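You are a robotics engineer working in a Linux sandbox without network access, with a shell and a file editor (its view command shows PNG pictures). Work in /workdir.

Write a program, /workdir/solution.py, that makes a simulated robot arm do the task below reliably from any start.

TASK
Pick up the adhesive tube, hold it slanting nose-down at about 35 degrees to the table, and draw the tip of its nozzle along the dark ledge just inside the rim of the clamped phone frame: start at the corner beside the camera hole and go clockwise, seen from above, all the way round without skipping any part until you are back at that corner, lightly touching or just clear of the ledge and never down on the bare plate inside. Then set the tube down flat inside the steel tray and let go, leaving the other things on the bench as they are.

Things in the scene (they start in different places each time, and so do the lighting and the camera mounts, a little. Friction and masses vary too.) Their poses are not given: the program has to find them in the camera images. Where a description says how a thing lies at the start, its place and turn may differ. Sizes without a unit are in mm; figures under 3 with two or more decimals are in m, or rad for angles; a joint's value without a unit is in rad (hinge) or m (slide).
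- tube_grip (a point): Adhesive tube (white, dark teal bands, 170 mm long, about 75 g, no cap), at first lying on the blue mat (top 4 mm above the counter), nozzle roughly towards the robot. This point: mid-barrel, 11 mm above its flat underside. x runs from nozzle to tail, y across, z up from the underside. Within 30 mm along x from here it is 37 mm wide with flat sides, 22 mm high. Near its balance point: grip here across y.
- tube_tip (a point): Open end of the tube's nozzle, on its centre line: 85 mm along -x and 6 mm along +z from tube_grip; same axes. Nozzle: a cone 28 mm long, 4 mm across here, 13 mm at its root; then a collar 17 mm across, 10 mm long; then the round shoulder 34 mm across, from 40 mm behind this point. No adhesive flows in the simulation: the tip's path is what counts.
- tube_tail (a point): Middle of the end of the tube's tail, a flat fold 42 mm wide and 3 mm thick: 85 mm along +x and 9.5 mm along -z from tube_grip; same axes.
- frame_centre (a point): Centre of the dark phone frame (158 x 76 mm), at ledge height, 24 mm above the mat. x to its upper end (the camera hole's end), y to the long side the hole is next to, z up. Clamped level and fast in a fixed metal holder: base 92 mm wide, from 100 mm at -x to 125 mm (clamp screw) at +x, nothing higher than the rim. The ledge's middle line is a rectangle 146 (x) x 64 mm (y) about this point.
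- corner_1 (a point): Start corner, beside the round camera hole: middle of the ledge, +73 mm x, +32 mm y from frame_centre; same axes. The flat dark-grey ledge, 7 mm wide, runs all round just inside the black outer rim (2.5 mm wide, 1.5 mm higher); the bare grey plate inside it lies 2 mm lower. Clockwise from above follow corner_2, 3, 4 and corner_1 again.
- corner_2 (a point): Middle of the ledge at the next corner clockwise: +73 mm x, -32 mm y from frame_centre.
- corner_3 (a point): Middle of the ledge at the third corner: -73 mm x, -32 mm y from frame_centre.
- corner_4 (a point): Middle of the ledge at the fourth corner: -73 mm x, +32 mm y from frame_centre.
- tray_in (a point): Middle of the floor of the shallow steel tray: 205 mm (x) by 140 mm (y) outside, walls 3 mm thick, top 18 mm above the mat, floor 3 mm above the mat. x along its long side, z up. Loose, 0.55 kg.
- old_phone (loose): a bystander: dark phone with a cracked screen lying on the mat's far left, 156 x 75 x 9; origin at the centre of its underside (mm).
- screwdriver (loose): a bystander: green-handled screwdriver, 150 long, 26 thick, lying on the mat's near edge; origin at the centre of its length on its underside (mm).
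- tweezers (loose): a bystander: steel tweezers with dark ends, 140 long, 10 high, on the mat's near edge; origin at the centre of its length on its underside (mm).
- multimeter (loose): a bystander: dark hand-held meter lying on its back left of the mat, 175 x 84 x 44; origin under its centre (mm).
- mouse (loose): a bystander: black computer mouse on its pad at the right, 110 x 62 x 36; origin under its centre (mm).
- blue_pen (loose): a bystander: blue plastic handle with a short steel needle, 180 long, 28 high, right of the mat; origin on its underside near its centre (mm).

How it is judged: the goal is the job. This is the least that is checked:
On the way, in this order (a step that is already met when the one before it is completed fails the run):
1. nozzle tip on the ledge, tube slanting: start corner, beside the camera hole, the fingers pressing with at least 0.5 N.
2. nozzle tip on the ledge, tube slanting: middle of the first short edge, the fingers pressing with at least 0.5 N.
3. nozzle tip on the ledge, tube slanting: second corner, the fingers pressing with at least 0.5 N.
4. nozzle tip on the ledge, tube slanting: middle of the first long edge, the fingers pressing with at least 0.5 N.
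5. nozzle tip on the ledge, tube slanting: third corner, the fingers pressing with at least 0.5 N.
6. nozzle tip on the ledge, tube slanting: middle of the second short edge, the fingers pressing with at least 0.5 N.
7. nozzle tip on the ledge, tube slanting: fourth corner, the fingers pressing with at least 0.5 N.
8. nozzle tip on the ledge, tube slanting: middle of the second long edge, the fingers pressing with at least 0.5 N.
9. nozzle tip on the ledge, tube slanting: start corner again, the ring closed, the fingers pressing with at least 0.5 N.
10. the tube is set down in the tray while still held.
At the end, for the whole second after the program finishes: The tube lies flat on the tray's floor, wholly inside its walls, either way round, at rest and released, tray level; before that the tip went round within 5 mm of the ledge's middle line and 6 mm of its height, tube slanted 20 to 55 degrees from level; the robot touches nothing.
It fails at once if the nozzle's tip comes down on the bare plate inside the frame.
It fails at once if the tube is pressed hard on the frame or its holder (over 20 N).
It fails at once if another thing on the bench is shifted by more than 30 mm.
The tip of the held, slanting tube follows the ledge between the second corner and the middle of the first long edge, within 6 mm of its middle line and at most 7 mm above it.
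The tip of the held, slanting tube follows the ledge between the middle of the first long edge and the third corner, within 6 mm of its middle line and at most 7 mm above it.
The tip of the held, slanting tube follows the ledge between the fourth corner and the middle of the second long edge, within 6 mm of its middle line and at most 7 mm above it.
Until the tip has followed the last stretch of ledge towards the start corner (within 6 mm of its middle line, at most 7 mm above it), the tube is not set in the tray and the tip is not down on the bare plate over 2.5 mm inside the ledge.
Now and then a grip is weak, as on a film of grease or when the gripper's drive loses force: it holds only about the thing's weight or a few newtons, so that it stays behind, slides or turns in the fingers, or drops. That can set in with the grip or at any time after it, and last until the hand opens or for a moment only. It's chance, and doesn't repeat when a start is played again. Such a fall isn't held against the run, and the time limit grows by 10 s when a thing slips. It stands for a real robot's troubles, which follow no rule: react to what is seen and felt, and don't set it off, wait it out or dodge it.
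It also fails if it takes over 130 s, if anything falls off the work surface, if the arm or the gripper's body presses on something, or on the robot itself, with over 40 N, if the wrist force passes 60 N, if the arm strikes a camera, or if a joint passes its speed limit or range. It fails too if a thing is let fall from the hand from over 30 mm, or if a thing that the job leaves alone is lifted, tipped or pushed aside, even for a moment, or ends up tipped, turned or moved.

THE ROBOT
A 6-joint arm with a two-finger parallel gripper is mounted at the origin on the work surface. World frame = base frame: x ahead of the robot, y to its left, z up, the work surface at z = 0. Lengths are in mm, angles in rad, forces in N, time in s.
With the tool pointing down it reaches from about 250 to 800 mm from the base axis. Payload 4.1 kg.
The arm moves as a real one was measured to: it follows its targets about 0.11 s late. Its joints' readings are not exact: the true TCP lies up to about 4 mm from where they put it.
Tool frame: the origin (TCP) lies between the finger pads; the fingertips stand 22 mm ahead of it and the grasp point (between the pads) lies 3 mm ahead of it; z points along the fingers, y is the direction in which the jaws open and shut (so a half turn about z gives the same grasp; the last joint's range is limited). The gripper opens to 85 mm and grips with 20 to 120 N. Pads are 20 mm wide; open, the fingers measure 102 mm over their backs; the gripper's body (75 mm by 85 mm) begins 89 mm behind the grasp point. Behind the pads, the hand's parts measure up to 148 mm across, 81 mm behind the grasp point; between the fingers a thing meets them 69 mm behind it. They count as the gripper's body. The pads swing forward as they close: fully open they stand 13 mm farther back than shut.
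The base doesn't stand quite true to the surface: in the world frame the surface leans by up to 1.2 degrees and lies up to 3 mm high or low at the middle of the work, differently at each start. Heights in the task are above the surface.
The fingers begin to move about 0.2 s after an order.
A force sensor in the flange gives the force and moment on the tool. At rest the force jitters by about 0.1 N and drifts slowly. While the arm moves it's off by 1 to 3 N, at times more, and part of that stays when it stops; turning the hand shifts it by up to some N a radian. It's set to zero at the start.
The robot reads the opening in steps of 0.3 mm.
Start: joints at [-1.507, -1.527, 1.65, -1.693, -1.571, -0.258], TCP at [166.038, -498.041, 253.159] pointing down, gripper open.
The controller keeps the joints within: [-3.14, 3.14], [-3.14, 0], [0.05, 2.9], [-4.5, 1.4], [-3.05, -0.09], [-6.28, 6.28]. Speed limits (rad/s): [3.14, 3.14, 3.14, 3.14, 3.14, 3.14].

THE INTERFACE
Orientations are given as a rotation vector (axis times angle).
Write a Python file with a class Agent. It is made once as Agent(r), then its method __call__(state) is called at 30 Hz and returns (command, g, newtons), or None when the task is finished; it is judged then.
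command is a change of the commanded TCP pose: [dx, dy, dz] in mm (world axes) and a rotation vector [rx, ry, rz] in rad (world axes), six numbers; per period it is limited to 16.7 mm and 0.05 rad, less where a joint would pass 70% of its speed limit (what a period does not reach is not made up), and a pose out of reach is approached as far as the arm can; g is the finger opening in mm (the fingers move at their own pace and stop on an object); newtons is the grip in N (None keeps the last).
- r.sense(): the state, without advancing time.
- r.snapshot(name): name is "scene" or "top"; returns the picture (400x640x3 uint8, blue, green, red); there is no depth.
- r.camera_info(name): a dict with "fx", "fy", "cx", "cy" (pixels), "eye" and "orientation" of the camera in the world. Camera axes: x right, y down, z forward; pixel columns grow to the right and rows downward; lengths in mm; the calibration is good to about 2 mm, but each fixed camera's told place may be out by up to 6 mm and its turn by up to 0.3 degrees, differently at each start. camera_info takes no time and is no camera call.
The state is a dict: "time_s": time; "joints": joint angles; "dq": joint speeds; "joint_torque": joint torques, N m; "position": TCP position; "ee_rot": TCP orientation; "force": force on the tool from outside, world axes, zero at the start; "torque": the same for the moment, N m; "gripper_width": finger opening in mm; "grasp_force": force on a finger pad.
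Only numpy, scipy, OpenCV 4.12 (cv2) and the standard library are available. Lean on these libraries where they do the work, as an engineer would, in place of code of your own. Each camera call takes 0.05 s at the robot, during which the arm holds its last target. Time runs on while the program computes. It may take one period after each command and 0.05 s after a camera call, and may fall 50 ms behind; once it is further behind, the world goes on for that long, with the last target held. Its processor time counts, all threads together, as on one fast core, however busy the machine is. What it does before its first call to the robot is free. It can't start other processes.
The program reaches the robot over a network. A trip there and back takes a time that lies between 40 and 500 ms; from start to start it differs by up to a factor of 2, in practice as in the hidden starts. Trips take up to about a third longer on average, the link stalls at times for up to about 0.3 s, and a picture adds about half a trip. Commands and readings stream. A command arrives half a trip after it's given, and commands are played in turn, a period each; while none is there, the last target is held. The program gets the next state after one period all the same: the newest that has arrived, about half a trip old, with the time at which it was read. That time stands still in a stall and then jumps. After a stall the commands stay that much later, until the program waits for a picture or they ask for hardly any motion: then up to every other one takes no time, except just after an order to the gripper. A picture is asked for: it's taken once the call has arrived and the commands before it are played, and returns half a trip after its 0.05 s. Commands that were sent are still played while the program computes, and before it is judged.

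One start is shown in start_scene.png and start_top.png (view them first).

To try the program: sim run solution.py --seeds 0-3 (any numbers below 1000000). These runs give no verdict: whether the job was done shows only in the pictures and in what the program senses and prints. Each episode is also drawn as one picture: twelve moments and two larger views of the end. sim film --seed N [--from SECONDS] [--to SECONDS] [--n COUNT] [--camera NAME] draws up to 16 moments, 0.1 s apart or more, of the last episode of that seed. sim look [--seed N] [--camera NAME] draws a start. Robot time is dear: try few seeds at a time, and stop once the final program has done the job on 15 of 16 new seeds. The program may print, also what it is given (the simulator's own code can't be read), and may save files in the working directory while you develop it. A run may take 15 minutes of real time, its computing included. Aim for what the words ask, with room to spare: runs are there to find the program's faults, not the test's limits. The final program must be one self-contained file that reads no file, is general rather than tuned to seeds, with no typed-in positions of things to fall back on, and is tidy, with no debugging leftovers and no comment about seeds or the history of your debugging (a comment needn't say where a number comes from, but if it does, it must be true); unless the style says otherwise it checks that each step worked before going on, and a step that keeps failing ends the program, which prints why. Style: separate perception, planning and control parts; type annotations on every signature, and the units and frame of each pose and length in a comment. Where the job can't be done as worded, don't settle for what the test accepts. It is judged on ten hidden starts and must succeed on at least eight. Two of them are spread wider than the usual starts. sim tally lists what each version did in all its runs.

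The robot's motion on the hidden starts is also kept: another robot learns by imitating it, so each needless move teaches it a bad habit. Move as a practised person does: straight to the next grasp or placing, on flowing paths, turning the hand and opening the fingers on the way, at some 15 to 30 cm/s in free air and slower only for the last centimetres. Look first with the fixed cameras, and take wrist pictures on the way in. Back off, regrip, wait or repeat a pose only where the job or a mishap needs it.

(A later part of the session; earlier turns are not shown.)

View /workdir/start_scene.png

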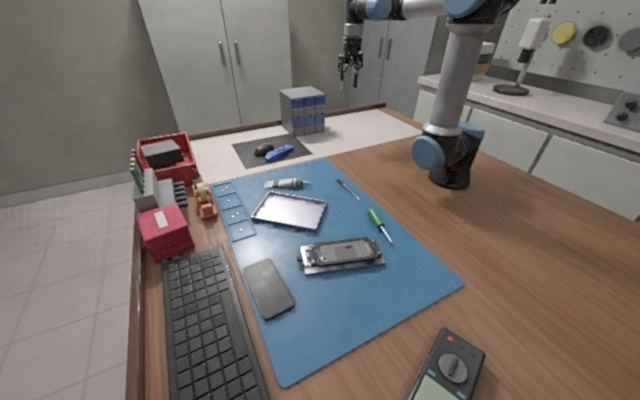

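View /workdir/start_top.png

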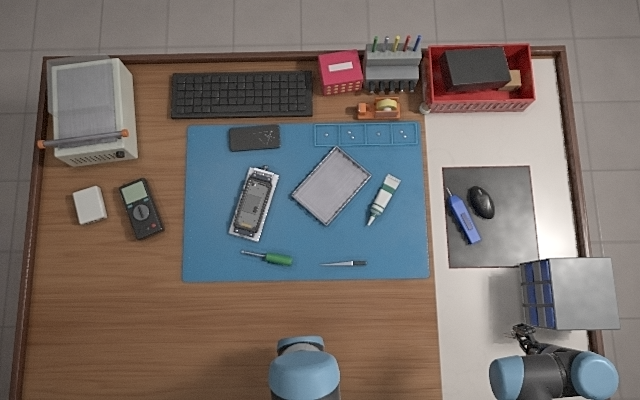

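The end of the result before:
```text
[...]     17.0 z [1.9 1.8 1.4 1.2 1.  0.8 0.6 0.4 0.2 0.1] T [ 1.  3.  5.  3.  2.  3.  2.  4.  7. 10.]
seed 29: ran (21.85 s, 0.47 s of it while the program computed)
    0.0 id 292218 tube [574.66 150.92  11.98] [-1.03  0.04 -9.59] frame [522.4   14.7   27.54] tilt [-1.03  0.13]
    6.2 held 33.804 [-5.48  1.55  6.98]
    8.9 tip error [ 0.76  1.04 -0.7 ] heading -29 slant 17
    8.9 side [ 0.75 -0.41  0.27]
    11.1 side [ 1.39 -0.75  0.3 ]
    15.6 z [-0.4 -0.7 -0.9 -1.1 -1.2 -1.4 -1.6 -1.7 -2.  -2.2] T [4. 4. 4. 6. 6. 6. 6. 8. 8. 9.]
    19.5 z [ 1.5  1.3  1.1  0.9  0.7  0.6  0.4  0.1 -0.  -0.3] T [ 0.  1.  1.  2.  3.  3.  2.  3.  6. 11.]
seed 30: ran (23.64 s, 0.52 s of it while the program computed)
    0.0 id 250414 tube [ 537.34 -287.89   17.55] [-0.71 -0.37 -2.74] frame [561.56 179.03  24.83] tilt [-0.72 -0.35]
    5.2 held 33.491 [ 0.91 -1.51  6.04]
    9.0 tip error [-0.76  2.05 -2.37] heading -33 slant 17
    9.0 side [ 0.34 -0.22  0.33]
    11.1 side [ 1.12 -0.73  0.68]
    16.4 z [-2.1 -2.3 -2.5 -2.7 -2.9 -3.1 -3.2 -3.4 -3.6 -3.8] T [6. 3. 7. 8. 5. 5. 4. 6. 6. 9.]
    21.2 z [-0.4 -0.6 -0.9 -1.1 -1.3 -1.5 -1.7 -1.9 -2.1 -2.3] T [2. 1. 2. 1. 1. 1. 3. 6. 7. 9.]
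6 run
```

```bash
cd /workdir && wc -l solution.py && sed -n 1,420p solution.py
```

```bash
cd /workdir && sed -n 420,720p solution.py
```

```bash
cd /workdir && sed -n 720,1200p solution.py; cat dev/logged.py dev/dropper.py; sim tally
```

```text
1156 solution.py
"""Draw an adhesive tube's nozzle round the ledge of a phone frame, then lay the tube in a tray.

The two fixed cameras are tied to each other and to the bench by the outline of the blue mat. The
things are then located by fitting small rendered models to both pictures. Once the tube is held
above the frame its nose is located again in the same cameras, so that the errors of cameras and
arm cancel. A last look at the start corner corrects for the tilt of the hand, and the tip is led
round just clear of the ledge.

Units: mm, rad, N, s; pictures in pixels (px). Frames:
  world  the robot's base frame
  hand   the TCP frame: z along the fingers, y across the jaws
  mat    middle of the mat's top, z along its normal, x and y as near to the world's as may be
  tube   origin tube_grip, x from nozzle to tail, z up from the flat underside
  seat   on the face the tube lies on, under tube_grip; x towards the tail, z up
  frame  origin frame_centre, axes as in the task
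  tray   origin tray_in, axes as in the task
"""
from __future__ import annotations

from dataclasses import dataclass, replace
from itertools import product
from typing import Any, Callable, Generator, Optional, Sequence

import cv2
import numpy as np
from scipy.ndimage import gaussian_filter1d
from scipy.optimize import least_squares
from scipy.sparse import csr_matrix
from scipy.spatial.transform import Rotation

cv2.setNumThreads(1)

Array = np.ndarray
State = dict[str, Any]
Steps = Generator[None, None, Any]  # yields once per control period


class Failure(Exception):
    """The job cannot be finished; the message says why."""


class Mishap(Exception):
    """A step went wrong and may be tried again; the message says how."""


# =====================================================================================
# Geometry, and the sizes of the things and the robot
# =====================================================================================

UP = np.array([0.0, 0.0, 1.0])
QUADRANTS = np.array([[-1, -1], [1, -1], [1, 1], [-1, 1]])


@dataclass(frozen=True)
class Pose:
    """A frame as seen from its parent frame, which is the world unless stated."""

    rot: Array  # 3 x 3, columns are the frame's axes
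    pos: Array  # mm

    def __matmul__(self, other: Pose) -> Pose:
        return Pose(self.rot @ other.rot, self(other.pos))

    def __call__(self, points: Sequence) -> Array:
        """Points of this frame in the parent frame (mm)."""
        return np.asarray(points, float) @ self.rot.T + self.pos

    def inverse(self) -> Pose:
        return Pose(self.rot.T, -self.pos @ self.rot)

    def shifted(self, offset: Array) -> Pose:
        """Moved by offset (mm, parent frame)."""
        return Pose(self.rot, self.pos + offset)


def turn(rotvec: Sequence[float]) -> Array:
    return cv2.Rodrigues(np.asarray(rotvec, float))[0]


def rotvec_of(rot: Array) -> Array:
    return Rotation.from_matrix(rot).as_rotvec()


def planar(x: float, y: float, z: float, yaw: float) -> Pose:
    """Pose at (x, y, z) (mm), turned about z by yaw (rad)."""
    return Pose(turn(UP * yaw), np.array([x, y, z], float))


def pitched(angle: float) -> Pose:
    """Turn about y (rad); a positive angle lowers the +x end."""
    return Pose(turn([0, angle, 0]), np.zeros(3))


def azimuth(vector: Array) -> float:
    return float(np.arctan2(vector[1], vector[0]))


def unit(vector: Array) -> Array:
    return vector / np.linalg.norm(vector, axis=-1, keepdims=True)


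def lattice(xs: Sequence[float], ys: Sequence[float], z: float = 0.0) -> Array:
    """All points (x, y, z), one per row (mm)."""
    return np.array([(x, y, z) for x in xs for y in ys], float)


MAT_TOP = 4.0  # mm above the counter
LEDGE_HEIGHT = 24.0  # mm above the mat
TRAY_FLOOR, TRAY_WALL = 3.0, 18.0  # mm above the mat
TRAY_SIZE, TRAY_INSIDE = np.array([205.0, 140.0]), np.array([199.0, 134.0])  # mm along tray x, y
CORNERS = np.array([[73.0, 32, 0], [73, -32, 0], [-73, -32, 0], [-73, 32, 0]])  # mm, frame; clockwise
TIP = np.array([-85.0, 0.0, 6.0])  # mm, tube
TIP_RADIUS, TUBE_WIDTH = 2.0, 37.0  # mm
NOSE = TIP + lattice((0, 25, 43), (0,))  # mm, tube: tip, root of the nozzle and shoulder
TUBE_ENDS = np.array([TIP, [85, -21, -9.5], [85, 21, -9.5]])  # mm, tube: tip and corners of the tail
UPRIGHT = planar(0, 0, 11, 0)  # tube in seat, lying on its flat underside
OVERTURNED = Pose(pitched(0.195).rot @ turn([np.pi, 0, 0]), UP * 17.3)  # tube in seat, on its sloping top

FINGER_LENGTH = 20.0  # mm from the TCP to the fingertips when they hold the tube
PAD_WIDTH, FINGER_THICKNESS = 20.0, 8.5  # mm along hand x, y
SHOULDER = UP * 162.5  # mm, world
UPPER_ARM, FOREARM = 425.0, 392.2  # mm
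WRIST_SIDESTEP, WRIST_LINK, WRIST_TO_TCP = 133.3, 99.7, 286.0  # mm


def wrist_points(hand: Pose) -> Array:
    """Rows: the wrist's centres from the hand's side, the last being the forearm's end (mm, world)."""
    last = hand(-UP * WRIST_TO_TCP)
    left = turn(UP * (azimuth(last) - np.arcsin(WRIST_SIDESTEP / np.hypot(*last[:2]))))[:, 1]
    middle = last - WRIST_LINK * unit(np.cross(hand.rot[:, 2], left))
    return np.array([last, middle, middle - WRIST_SIDESTEP * left])


def arm_capsules(hand: Pose, opening: float) -> Array:
    """The robot's bulk for a finger opening (mm); rows: one end, other end, radius (mm, world)."""
    last, middle, first = wrist_points(hand)
    link, left = unit(middle - last), unit(middle - first)
    span = np.linalg.norm(first - SHOULDER)
    bend = np.arccos(min((UPPER_ARM ** 2 + span ** 2 - FOREARM ** 2) / (2 * UPPER_ARM * span), 1))
    elbow = SHOULDER + UPPER_ARM * turn(-left * bend) @ unit(first - SHOULDER)
    y = (opening + FINGER_THICKNESS) / 2
    finger = np.array([[0, y, 14, 0, y, -45, 12], [0, y + 8, -48, 0, 56, -82, 17],
                       [0, y, -55, 0, 15, -95, 20], [0, 56, -82, 0, 25, -112, 17]])
    tool = np.r_[finger, finger * [1, -1, 1, 1, -1, 1, 1], [[0, 0, -115, 0, 0, -315, 44]]]
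    links = [(last, middle + 35 * link, 44), (middle, first - 25 * left, 46), (first, elbow, 44),
             (elbow, elbow + 160 * left, 66), (elbow + 138 * left, SHOULDER + 138 * left, 60)]
    return np.r_[np.c_[hand(tool[:, :3]), hand(tool[:, 3:6]), tool[:, 6]],
                 [np.r_[start, end, radius] for start, end, radius in links]]


# =====================================================================================
# Perception: cameras, and their calibration on the mat
# =====================================================================================

@dataclass(frozen=True)
class Camera:
    pose: Pose  # world
    focal: Array  # px
    centre: Array  # px

    @staticmethod
    def from_info(info: dict[str, Any]) -> Camera:
        return Camera(Pose(turn(info["orientation"]), np.array(info["eye"], float)),
                      np.array([info["fx"], info["fy"]]), np.array([info["cx"], info["cy"]]))

    def project(self, points: Array) -> Array:
        """World points (mm) to pixels."""
        local = (points - self.pose.pos) @ self.pose.rot
        return local[..., :2] / np.maximum(local[..., 2:], 10.0) * self.focal + self.centre

    def corrected(self, change: Array) -> Camera:
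        """Shifted (mm) and turned (rad) by the six numbers in change, in world axes."""
        return replace(self, pose=Pose(turn(change[3:]) @ self.pose.rot, self.pose.pos + change[:3]))


def smooth(image: Array, sigma: float) -> Array:
    """Gaussian blur (px)."""
    return cv2.GaussianBlur(image, (0, 0), sigma) if sigma > 0 else image


def blueness(image: Array) -> Array:
    """Blue against red, little changed by shadow: about 0.35 on the mat, 0 on grey."""
    blue, _, red = cv2.split(image.astype(np.float32))
    return (blue - red) / (blue + red + 10)


def overhead(camera: Camera, image: Array, plane: Pose, size: Sequence[float], step: float) -> Array:
    """The image laid on plane's xy about its origin: columns along x, size in mm, step mm per pixel."""
    cols, rows = (int(round(length / step)) for length in size)
    corners = ((QUADRANTS + 1) / 2 * [cols - 1, rows - 1]).astype(np.float32)
    points = plane(np.c_[(corners - corners[2] / 2) * step, np.zeros(4)])
    warp = cv2.getPerspectiveTransform(corners, camera.project(points).astype(np.float32))
    return cv2.warpPerspective(image, warp, (cols, rows), flags=cv2.INTER_LINEAR | cv2.WARP_INVERSE_MAP)


def find_mat(camera: Camera, picture: Array) -> tuple[Pose, Array]:
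    """Rough pose (world, at the counter) and size (mm) of the largest blue patch round the robot."""
    span, step = 1800.0, 5.0  # mm
    view = overhead(camera, picture, planar(0, 0, MAT_TOP, 0), (span, span), step)
    blue = (blueness(view) > 0.05) & (view[..., 1] > view[..., 2])
    blue = cv2.morphologyEx(blue.astype(np.uint8), cv2.MORPH_OPEN, np.ones((3, 3)))
    contours = cv2.findContours(blue, cv2.RETR_EXTERNAL, cv2.CHAIN_APPROX_SIMPLE)[0]
    if not contours:
        raise Failure("the blue mat is not in view")
    middle, size, angle = cv2.minAreaRect(max(contours, key=cv2.contourArea))
    x, y = (np.array(middle) + 0.5) * step - span / 2
    if angle > 45:
        size, angle = size[::-1], angle - 90
    return planar(x, y, 0, np.radians(angle)), np.array(size) * step


def mat_edges(camera: Camera, base: Pose, size: Array) -> Array:
    """Ends (px) of the four edges of the mat's outline; a side facing the camera ends at its foot."""
    ends = np.stack([QUADRANTS, np.roll(QUADRANTS, -1, 0)], 1) * size / 2  # mm, in base
    middles = ends.mean(1)
    facing = ((base.inverse()(camera.pose.pos)[:2] - middles) * middles).sum(1) > 0
    heights = np.where(facing, 0.0, MAT_TOP)[:, None, None] * np.ones((4, 2, 1))
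    return camera.project(base(np.concatenate([ends, heights], 2)))


def measure_edge(blue: Array, ends: Array, inside: Array, reach: float) -> Array:
    """Two points (px) on the straight edge where blue falls off, within reach (px) of the line ends."""
    along = unit(ends[1] - ends[0])
    out = np.array([-along[1], along[0]])
    out *= np.sign(out @ (ends[0] - inside))
    offsets = np.arange(-reach, reach + 0.01, 0.25)
    stations = ends[0] + np.linspace(0.04, 0.96, 240)[:, None] * (ends[1] - ends[0])
    grid = (stations[:, None] + offsets[:, None] * out).astype(np.float32)
    profiles = cv2.remap(blue, grid, None, cv2.INTER_LINEAR, borderMode=cv2.BORDER_REPLICATE)
    fall = -gaussian_filter1d(profiles.reshape(60, 4, -1).mean(1), 2.0, axis=1, order=1)
    window = fall[:, 8:-8].argmax(1)[:, None] + np.arange(17)
    weight = np.take_along_axis(fall, window, 1)
    distinct = weight.sum(1) > 15
    if distinct.sum() < 15:
        raise Failure("an edge of the mat is not to be seen")
    weight = np.maximum(weight - 0.3 * weight[:, 8:9], 1e-6)
    shift = ((weight * offsets[window]).sum(1) / weight.sum(1))[distinct]
    place = np.linspace(-1, 1, 60)[distinct]
    # Things may hide part of the edge: keep the points on the line that most of them agree with.
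    first, second = (index[:, None] for index in np.triu_indices(len(place), len(place) // 3))
    slopes = (shift[second] - shift[first]) / (place[second] - place[first])
    misses = np.abs(shift - shift[first] - slopes * (place - place[first]))
    agreed = misses[np.minimum(misses, 0.7).sum(1).argmin()] < 0.7
    line = np.polyval(np.polyfit(place[agreed], shift[agreed], 1), [-1, 1])
    return stations.reshape(60, 4, 2).mean(1)[[0, -1]] + line[:, None] * out


def calibrate(cameras: Sequence[Camera], pictures: Sequence[Array]) -> tuple[list[Camera], Pose, Array]:
    """Adjust both cameras (top first) and the bench's lean until they see one rectangular mat.

    Returns the cameras, the mat frame (world) and the mat's size (mm along mat x, y).
    """
    base, size = find_mat(cameras[0], pictures[0])
    seen = []
    for camera, picture in zip(cameras, pictures):
        blue = picture[..., 0].astype(np.float32) - picture[..., 2]
        edges = mat_edges(camera, base, size)
        for reach in (16.0, 4.0):
            edges = np.array([measure_edge(blue, ends, edges.mean((0, 1)), reach) for ends in edges])
        seen.extend(edges)
    # Standard deviations (mm, rad) of each camera's pose, the mat's pose and the mat's size.
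    spread = np.r_[np.tile([3.5] * 3 + [0.003] * 3, 2), 100, 100, 2.0, 0.014, 0.014, 0.2, 100, 100]

    def unpack(scaled: Array) -> tuple[list[Camera], Pose, Array]:
        x = scaled * spread
        return ([cameras[0].corrected(x[:6]), cameras[1].corrected(x[6:12])],
                Pose(turn(x[15:18]) @ base.rot, base.pos + x[12:15]), size + x[18:])

    def residuals(scaled: Array) -> Array:
        adjusted, pose, extent = unpack(scaled)
        ends = np.concatenate([mat_edges(camera, pose, extent) for camera in adjusted])
        normals = unit(ends[:, 1] - ends[:, 0]) @ np.array([[0, 1], [-1, 0]])
        return np.r_[np.einsum("eki,ei->ek", seen - ends[:, :1], normals).ravel() / 0.25, scaled]

    result = least_squares(residuals, np.zeros(len(spread)), method="lm", ftol=1e-4)
    if result.cost > 300:
        raise Failure("the two cameras do not agree on the mat")
    adjusted, pose, extent = unpack(result.x)
    return adjusted, Pose(turn(np.cross(UP, pose.rot[:, 2])), pose(UP * MAT_TOP)), extent


# =====================================================================================
# Perception: models of the things, and fitting them to pictures
# =====================================================================================

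@dataclass(frozen=True)
class Mesh:
    quads: Array  # faces x 4 x 3, mm in the thing's frame, anticlockwise from outside
    looks: Array  # faces x terms; a face's colour is a fitted mix of its terms
    layer: Array  # per face; a higher layer is painted over a lower one
    trusted: Array  # per face; whether its pixels take part in a fit
    outlined: bool  # whether the ground just round the thing takes part too


def normals_of(quads: Array) -> Array:
    return np.cross(quads[:, 2] - quads[:, 0], quads[:, 3] - quads[:, 1])


def loft(rings: Sequence[Array]) -> Array:
    """Faces between consecutive closed outlines; one outline alone is filled."""
    if len(rings) == 1:
        ring, half = rings[0], len(rings[0]) // 2
        return np.stack([ring[:half - 1], ring[1:half], ring[-2:half - 1:-1], ring[:half:-1]], 1)
    here = np.array(rings)
    ahead = np.roll(here, -1, 1)
    return np.stack([here[:-1], ahead[:-1], ahead[1:], here[1:]], 2).reshape(-1, 4, 3)


def outline(length: float, width: float, z: float, radius: float = 0, x: float = 0, y: float = 0) -> Array:
    """Level rectangle about (x, y, z) with rounded corners (mm)."""
    angles = (np.arange(2, 6)[:, None] + np.linspace(0, 1, 4)) * np.pi / 2
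    arcs = radius * np.stack([np.cos(angles), np.sin(angles)], -1)
    points = (QUADRANTS[:, None] * (np.array([length, width]) / 2 - radius) + arcs).reshape(-1, 2)
    return np.c_[points + [x, y], np.full(len(points), z)]


def frame_mesh() -> Mesh:
    """The phone frame with the marks on its plate, in its holder (mm, frame)."""
    base, jaw, rim, ledge, plate, shield, dark, strip, ring = range(9)
    parts = [(base, [outline(212, 92, -14, x=4)]),
             (jaw, [outline(190, 62, -14, x=2), outline(190, 62, 0, x=2)]),
             (jaw, [outline(190, 62, 0, x=2)]),
             (rim, [outline(158, 76, -3, 12), outline(158, 76, 1.5, 12)]),
             (plate, [outline(145, 63, -2)]),
             (shield, [outline(55, 43.5, -2, y=3)]),
             (dark, [outline(17, 11, -2, x=-12.3, y=-12.3)]),
             (ring, [outline(14, 14, -2, 7, 58, 18)]),
             (dark, [outline(9, 9, -2, 4.5, 58, 18)]),
             (dark, [outline(3, 26, -2, x=65, y=-10)]),
             (strip, [outline(10, 30, -2, x=-64.5)]),
             (ledge, [outline(139, 57, 0), outline(139, 57, -2)]),
             (ledge, [outline(153, 71, 0, 9.5), outline(139, 57, 0)]),
             *[(ledge, [outline(13, 13, 0, 6.5, x, y)]) for x, y in QUADRANTS * [67.5, 26.5]],
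             (rim, [outline(153, 71, 1.5, 9.5), outline(153, 71, 0, 9.5)]),
             (rim, [outline(158, 76, 1.5, 12), outline(153, 71, 1.5, 9.5)])]
    faces = [loft(rings) for _, rings in parts]
    layer = np.repeat(np.arange(len(parts)), [len(part) for part in faces])
    material = np.array([kind for kind, _ in parts])[layer]
    return Mesh(np.concatenate(faces), np.eye(9)[material], layer, material > jaw, outlined=False)


def tube_mesh() -> Mesh:
    """The tube with its teal bands (mm, tube)."""
    # x, half width, half height, middle's z, squareness (2 is round), teal up to the next section
    sections = np.array([
        (-85, 0.1, 0.1, 6, 2, 0), (-85, 2.2, 2.2, 6, 2, 0), (-71, 4.5, 4.5, 6, 2, 0),
        (-57, 6.8, 6.8, 6, 2, 1), (-57, 8.3, 8.3, 6, 2, 1), (-47, 8.3, 8.3, 6, 2, 0),
        (-39.7, 17, 17, 6, 2, 1), (-33.5, 17, 17, 6, 2, 0), (-22.2, 17.4, 14.8, 3.8, 2.3, 1),
        (-17.8, 17.6, 14.3, 3.3, 2.4, 0), (5, 18.5, 11.3, 0.3, 3, 0), (32, 19, 7.5, -3.5, 4.5, 1),
        (52, 19.8, 4.9, -6.1, 5.5, 0), (77, 21, 1.5, -9.5, 6, 0), (85, 21, 1.5, -9.5, 6, 0),
        (85, 0.1, 0.1, -9.5, 2, 0)])
    angles = np.linspace(0, 2 * np.pi, 20, endpoint=False)
    circle = np.c_[np.cos(angles), np.sin(angles)]
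    quads = loft([np.c_[np.full(20, x), np.sign(circle) * abs(circle) ** (2 / power) * [wide, high] + [0, z]]
                  for x, wide, high, z, power, _ in sections])
    teal, x = np.repeat(sections[:-1, 5:], 20, 0), quads[..., :1].mean(1)
    # The hand's shadow falls on some stretches of the tube only, so each has its own brightness.
    stretches = np.eye(4)[np.digitize(x[:, 0], (-57, -18, 32))]
    shading = np.c_[unit(normals_of(quads)), stretches[:, 1:]] * (1 - 0.5 * teal)
    return Mesh(quads, np.c_[1 - teal, teal, shading], np.zeros(len(quads)), np.ones(len(quads), bool), True)


FRAME_MESH, TUBE_MESH = frame_mesh(), tube_mesh()
NOSE_MESH = replace(TUBE_MESH, trusted=TUBE_MESH.quads[..., 0].mean(1) < 0)


@dataclass(frozen=True)
class View:
    """One picture, ready for fitting."""

    camera: Camera
    image: Array  # float, blue green red
    weight: float  # its say in a fit
    backdrop: Optional[Array] = None  # the same view without the tube; None for a plain ground
    usable: Optional[Array] = None  # 1 where the robot is not in the picture


@dataclass(frozen=True)
class Fit:
    pose: Pose  # world
    match: Array  # per view: share of the contrast that the model explains; 0 if hidden
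    shown: Array  # per view: share of the thing that the robot does not hide


def render(mesh: Mesh, pose: Pose, camera: Camera, box: Array, fine: int) -> Array:
    """Channels for the pixels in box: cover, cover x model point (mm), trusted cover, looks."""
    cols, rows = box[1] - box[0]
    middles = mesh.quads.mean(1)
    sight = middles - pose.inverse()(camera.pose.pos)
    order = np.lexsort((-np.linalg.norm(sight, axis=1), mesh.layer))
    order = order[(sight * normals_of(mesh.quads)).sum(1)[order] < 0]
    corners = (camera.project(pose(mesh.quads[order])) - box[0] + 0.5) * fine - 0.5
    labels = np.zeros((rows * fine, cols * fine), np.int32)
    for face, polygon in zip(order.tolist(), np.rint(corners * 16).astype(np.int32)):
        cv2.fillConvexPoly(labels, polygon, face + 1, shift=4)
    labels = labels.reshape(rows, fine, cols, fine).transpose(0, 2, 1, 3).ravel()
    table = np.pad(np.c_[np.ones(len(middles)), middles, mesh.trusted, mesh.looks], ((1, 0), (0, 0)))
    shares = csr_matrix((np.full(labels.size, fine ** -2.0, np.float32), labels,
                         np.arange(0, labels.size + 1, fine ** 2)), (rows * cols, len(table)))
    return (shares @ table.astype(np.float32)).reshape(rows, cols, -1)


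def pixel_flow(camera: Camera, pose: Pose, points: Array) -> Array:
    """How the pixels of model points (mm) move per mm of shift and rad of turn: points x 6 x 2."""
    steps = np.repeat([1.0, 0.01], 3)[:, None]
    shifts = np.broadcast_to(np.eye(3), (len(points), 3, 3))
    moves = np.concatenate([shifts, np.cross(np.eye(3), points[:, None])], 1) * steps
    return (camera.project(pose(points[:, None] + moves)) - camera.project(pose(points))[:, None]) / steps


def compare(mesh: Mesh, pose: Pose, view: View, blur: float) -> tuple[Array, Array, float, float]:
    """Normal equations for a shift and turn in the model's frame, and match and shown, at a blur (px).

    The colours of the model and the light on the backdrop are solved for, so lighting drops out.
    """
    lens_blur, unseen = 0.65, (np.zeros((6, 6)), np.zeros(6), 0.0, 0.0)  # px
    pixels, margin = view.camera.project(pose(mesh.quads.reshape(-1, 3))), 4 + 2 * blur
    box = np.clip([pixels.min(0) - margin, pixels.max(0) + margin + 1], 0, view.image.shape[1::-1])
    box = box.astype(int)
    if (box[1] - box[0]).min() < 8:
```

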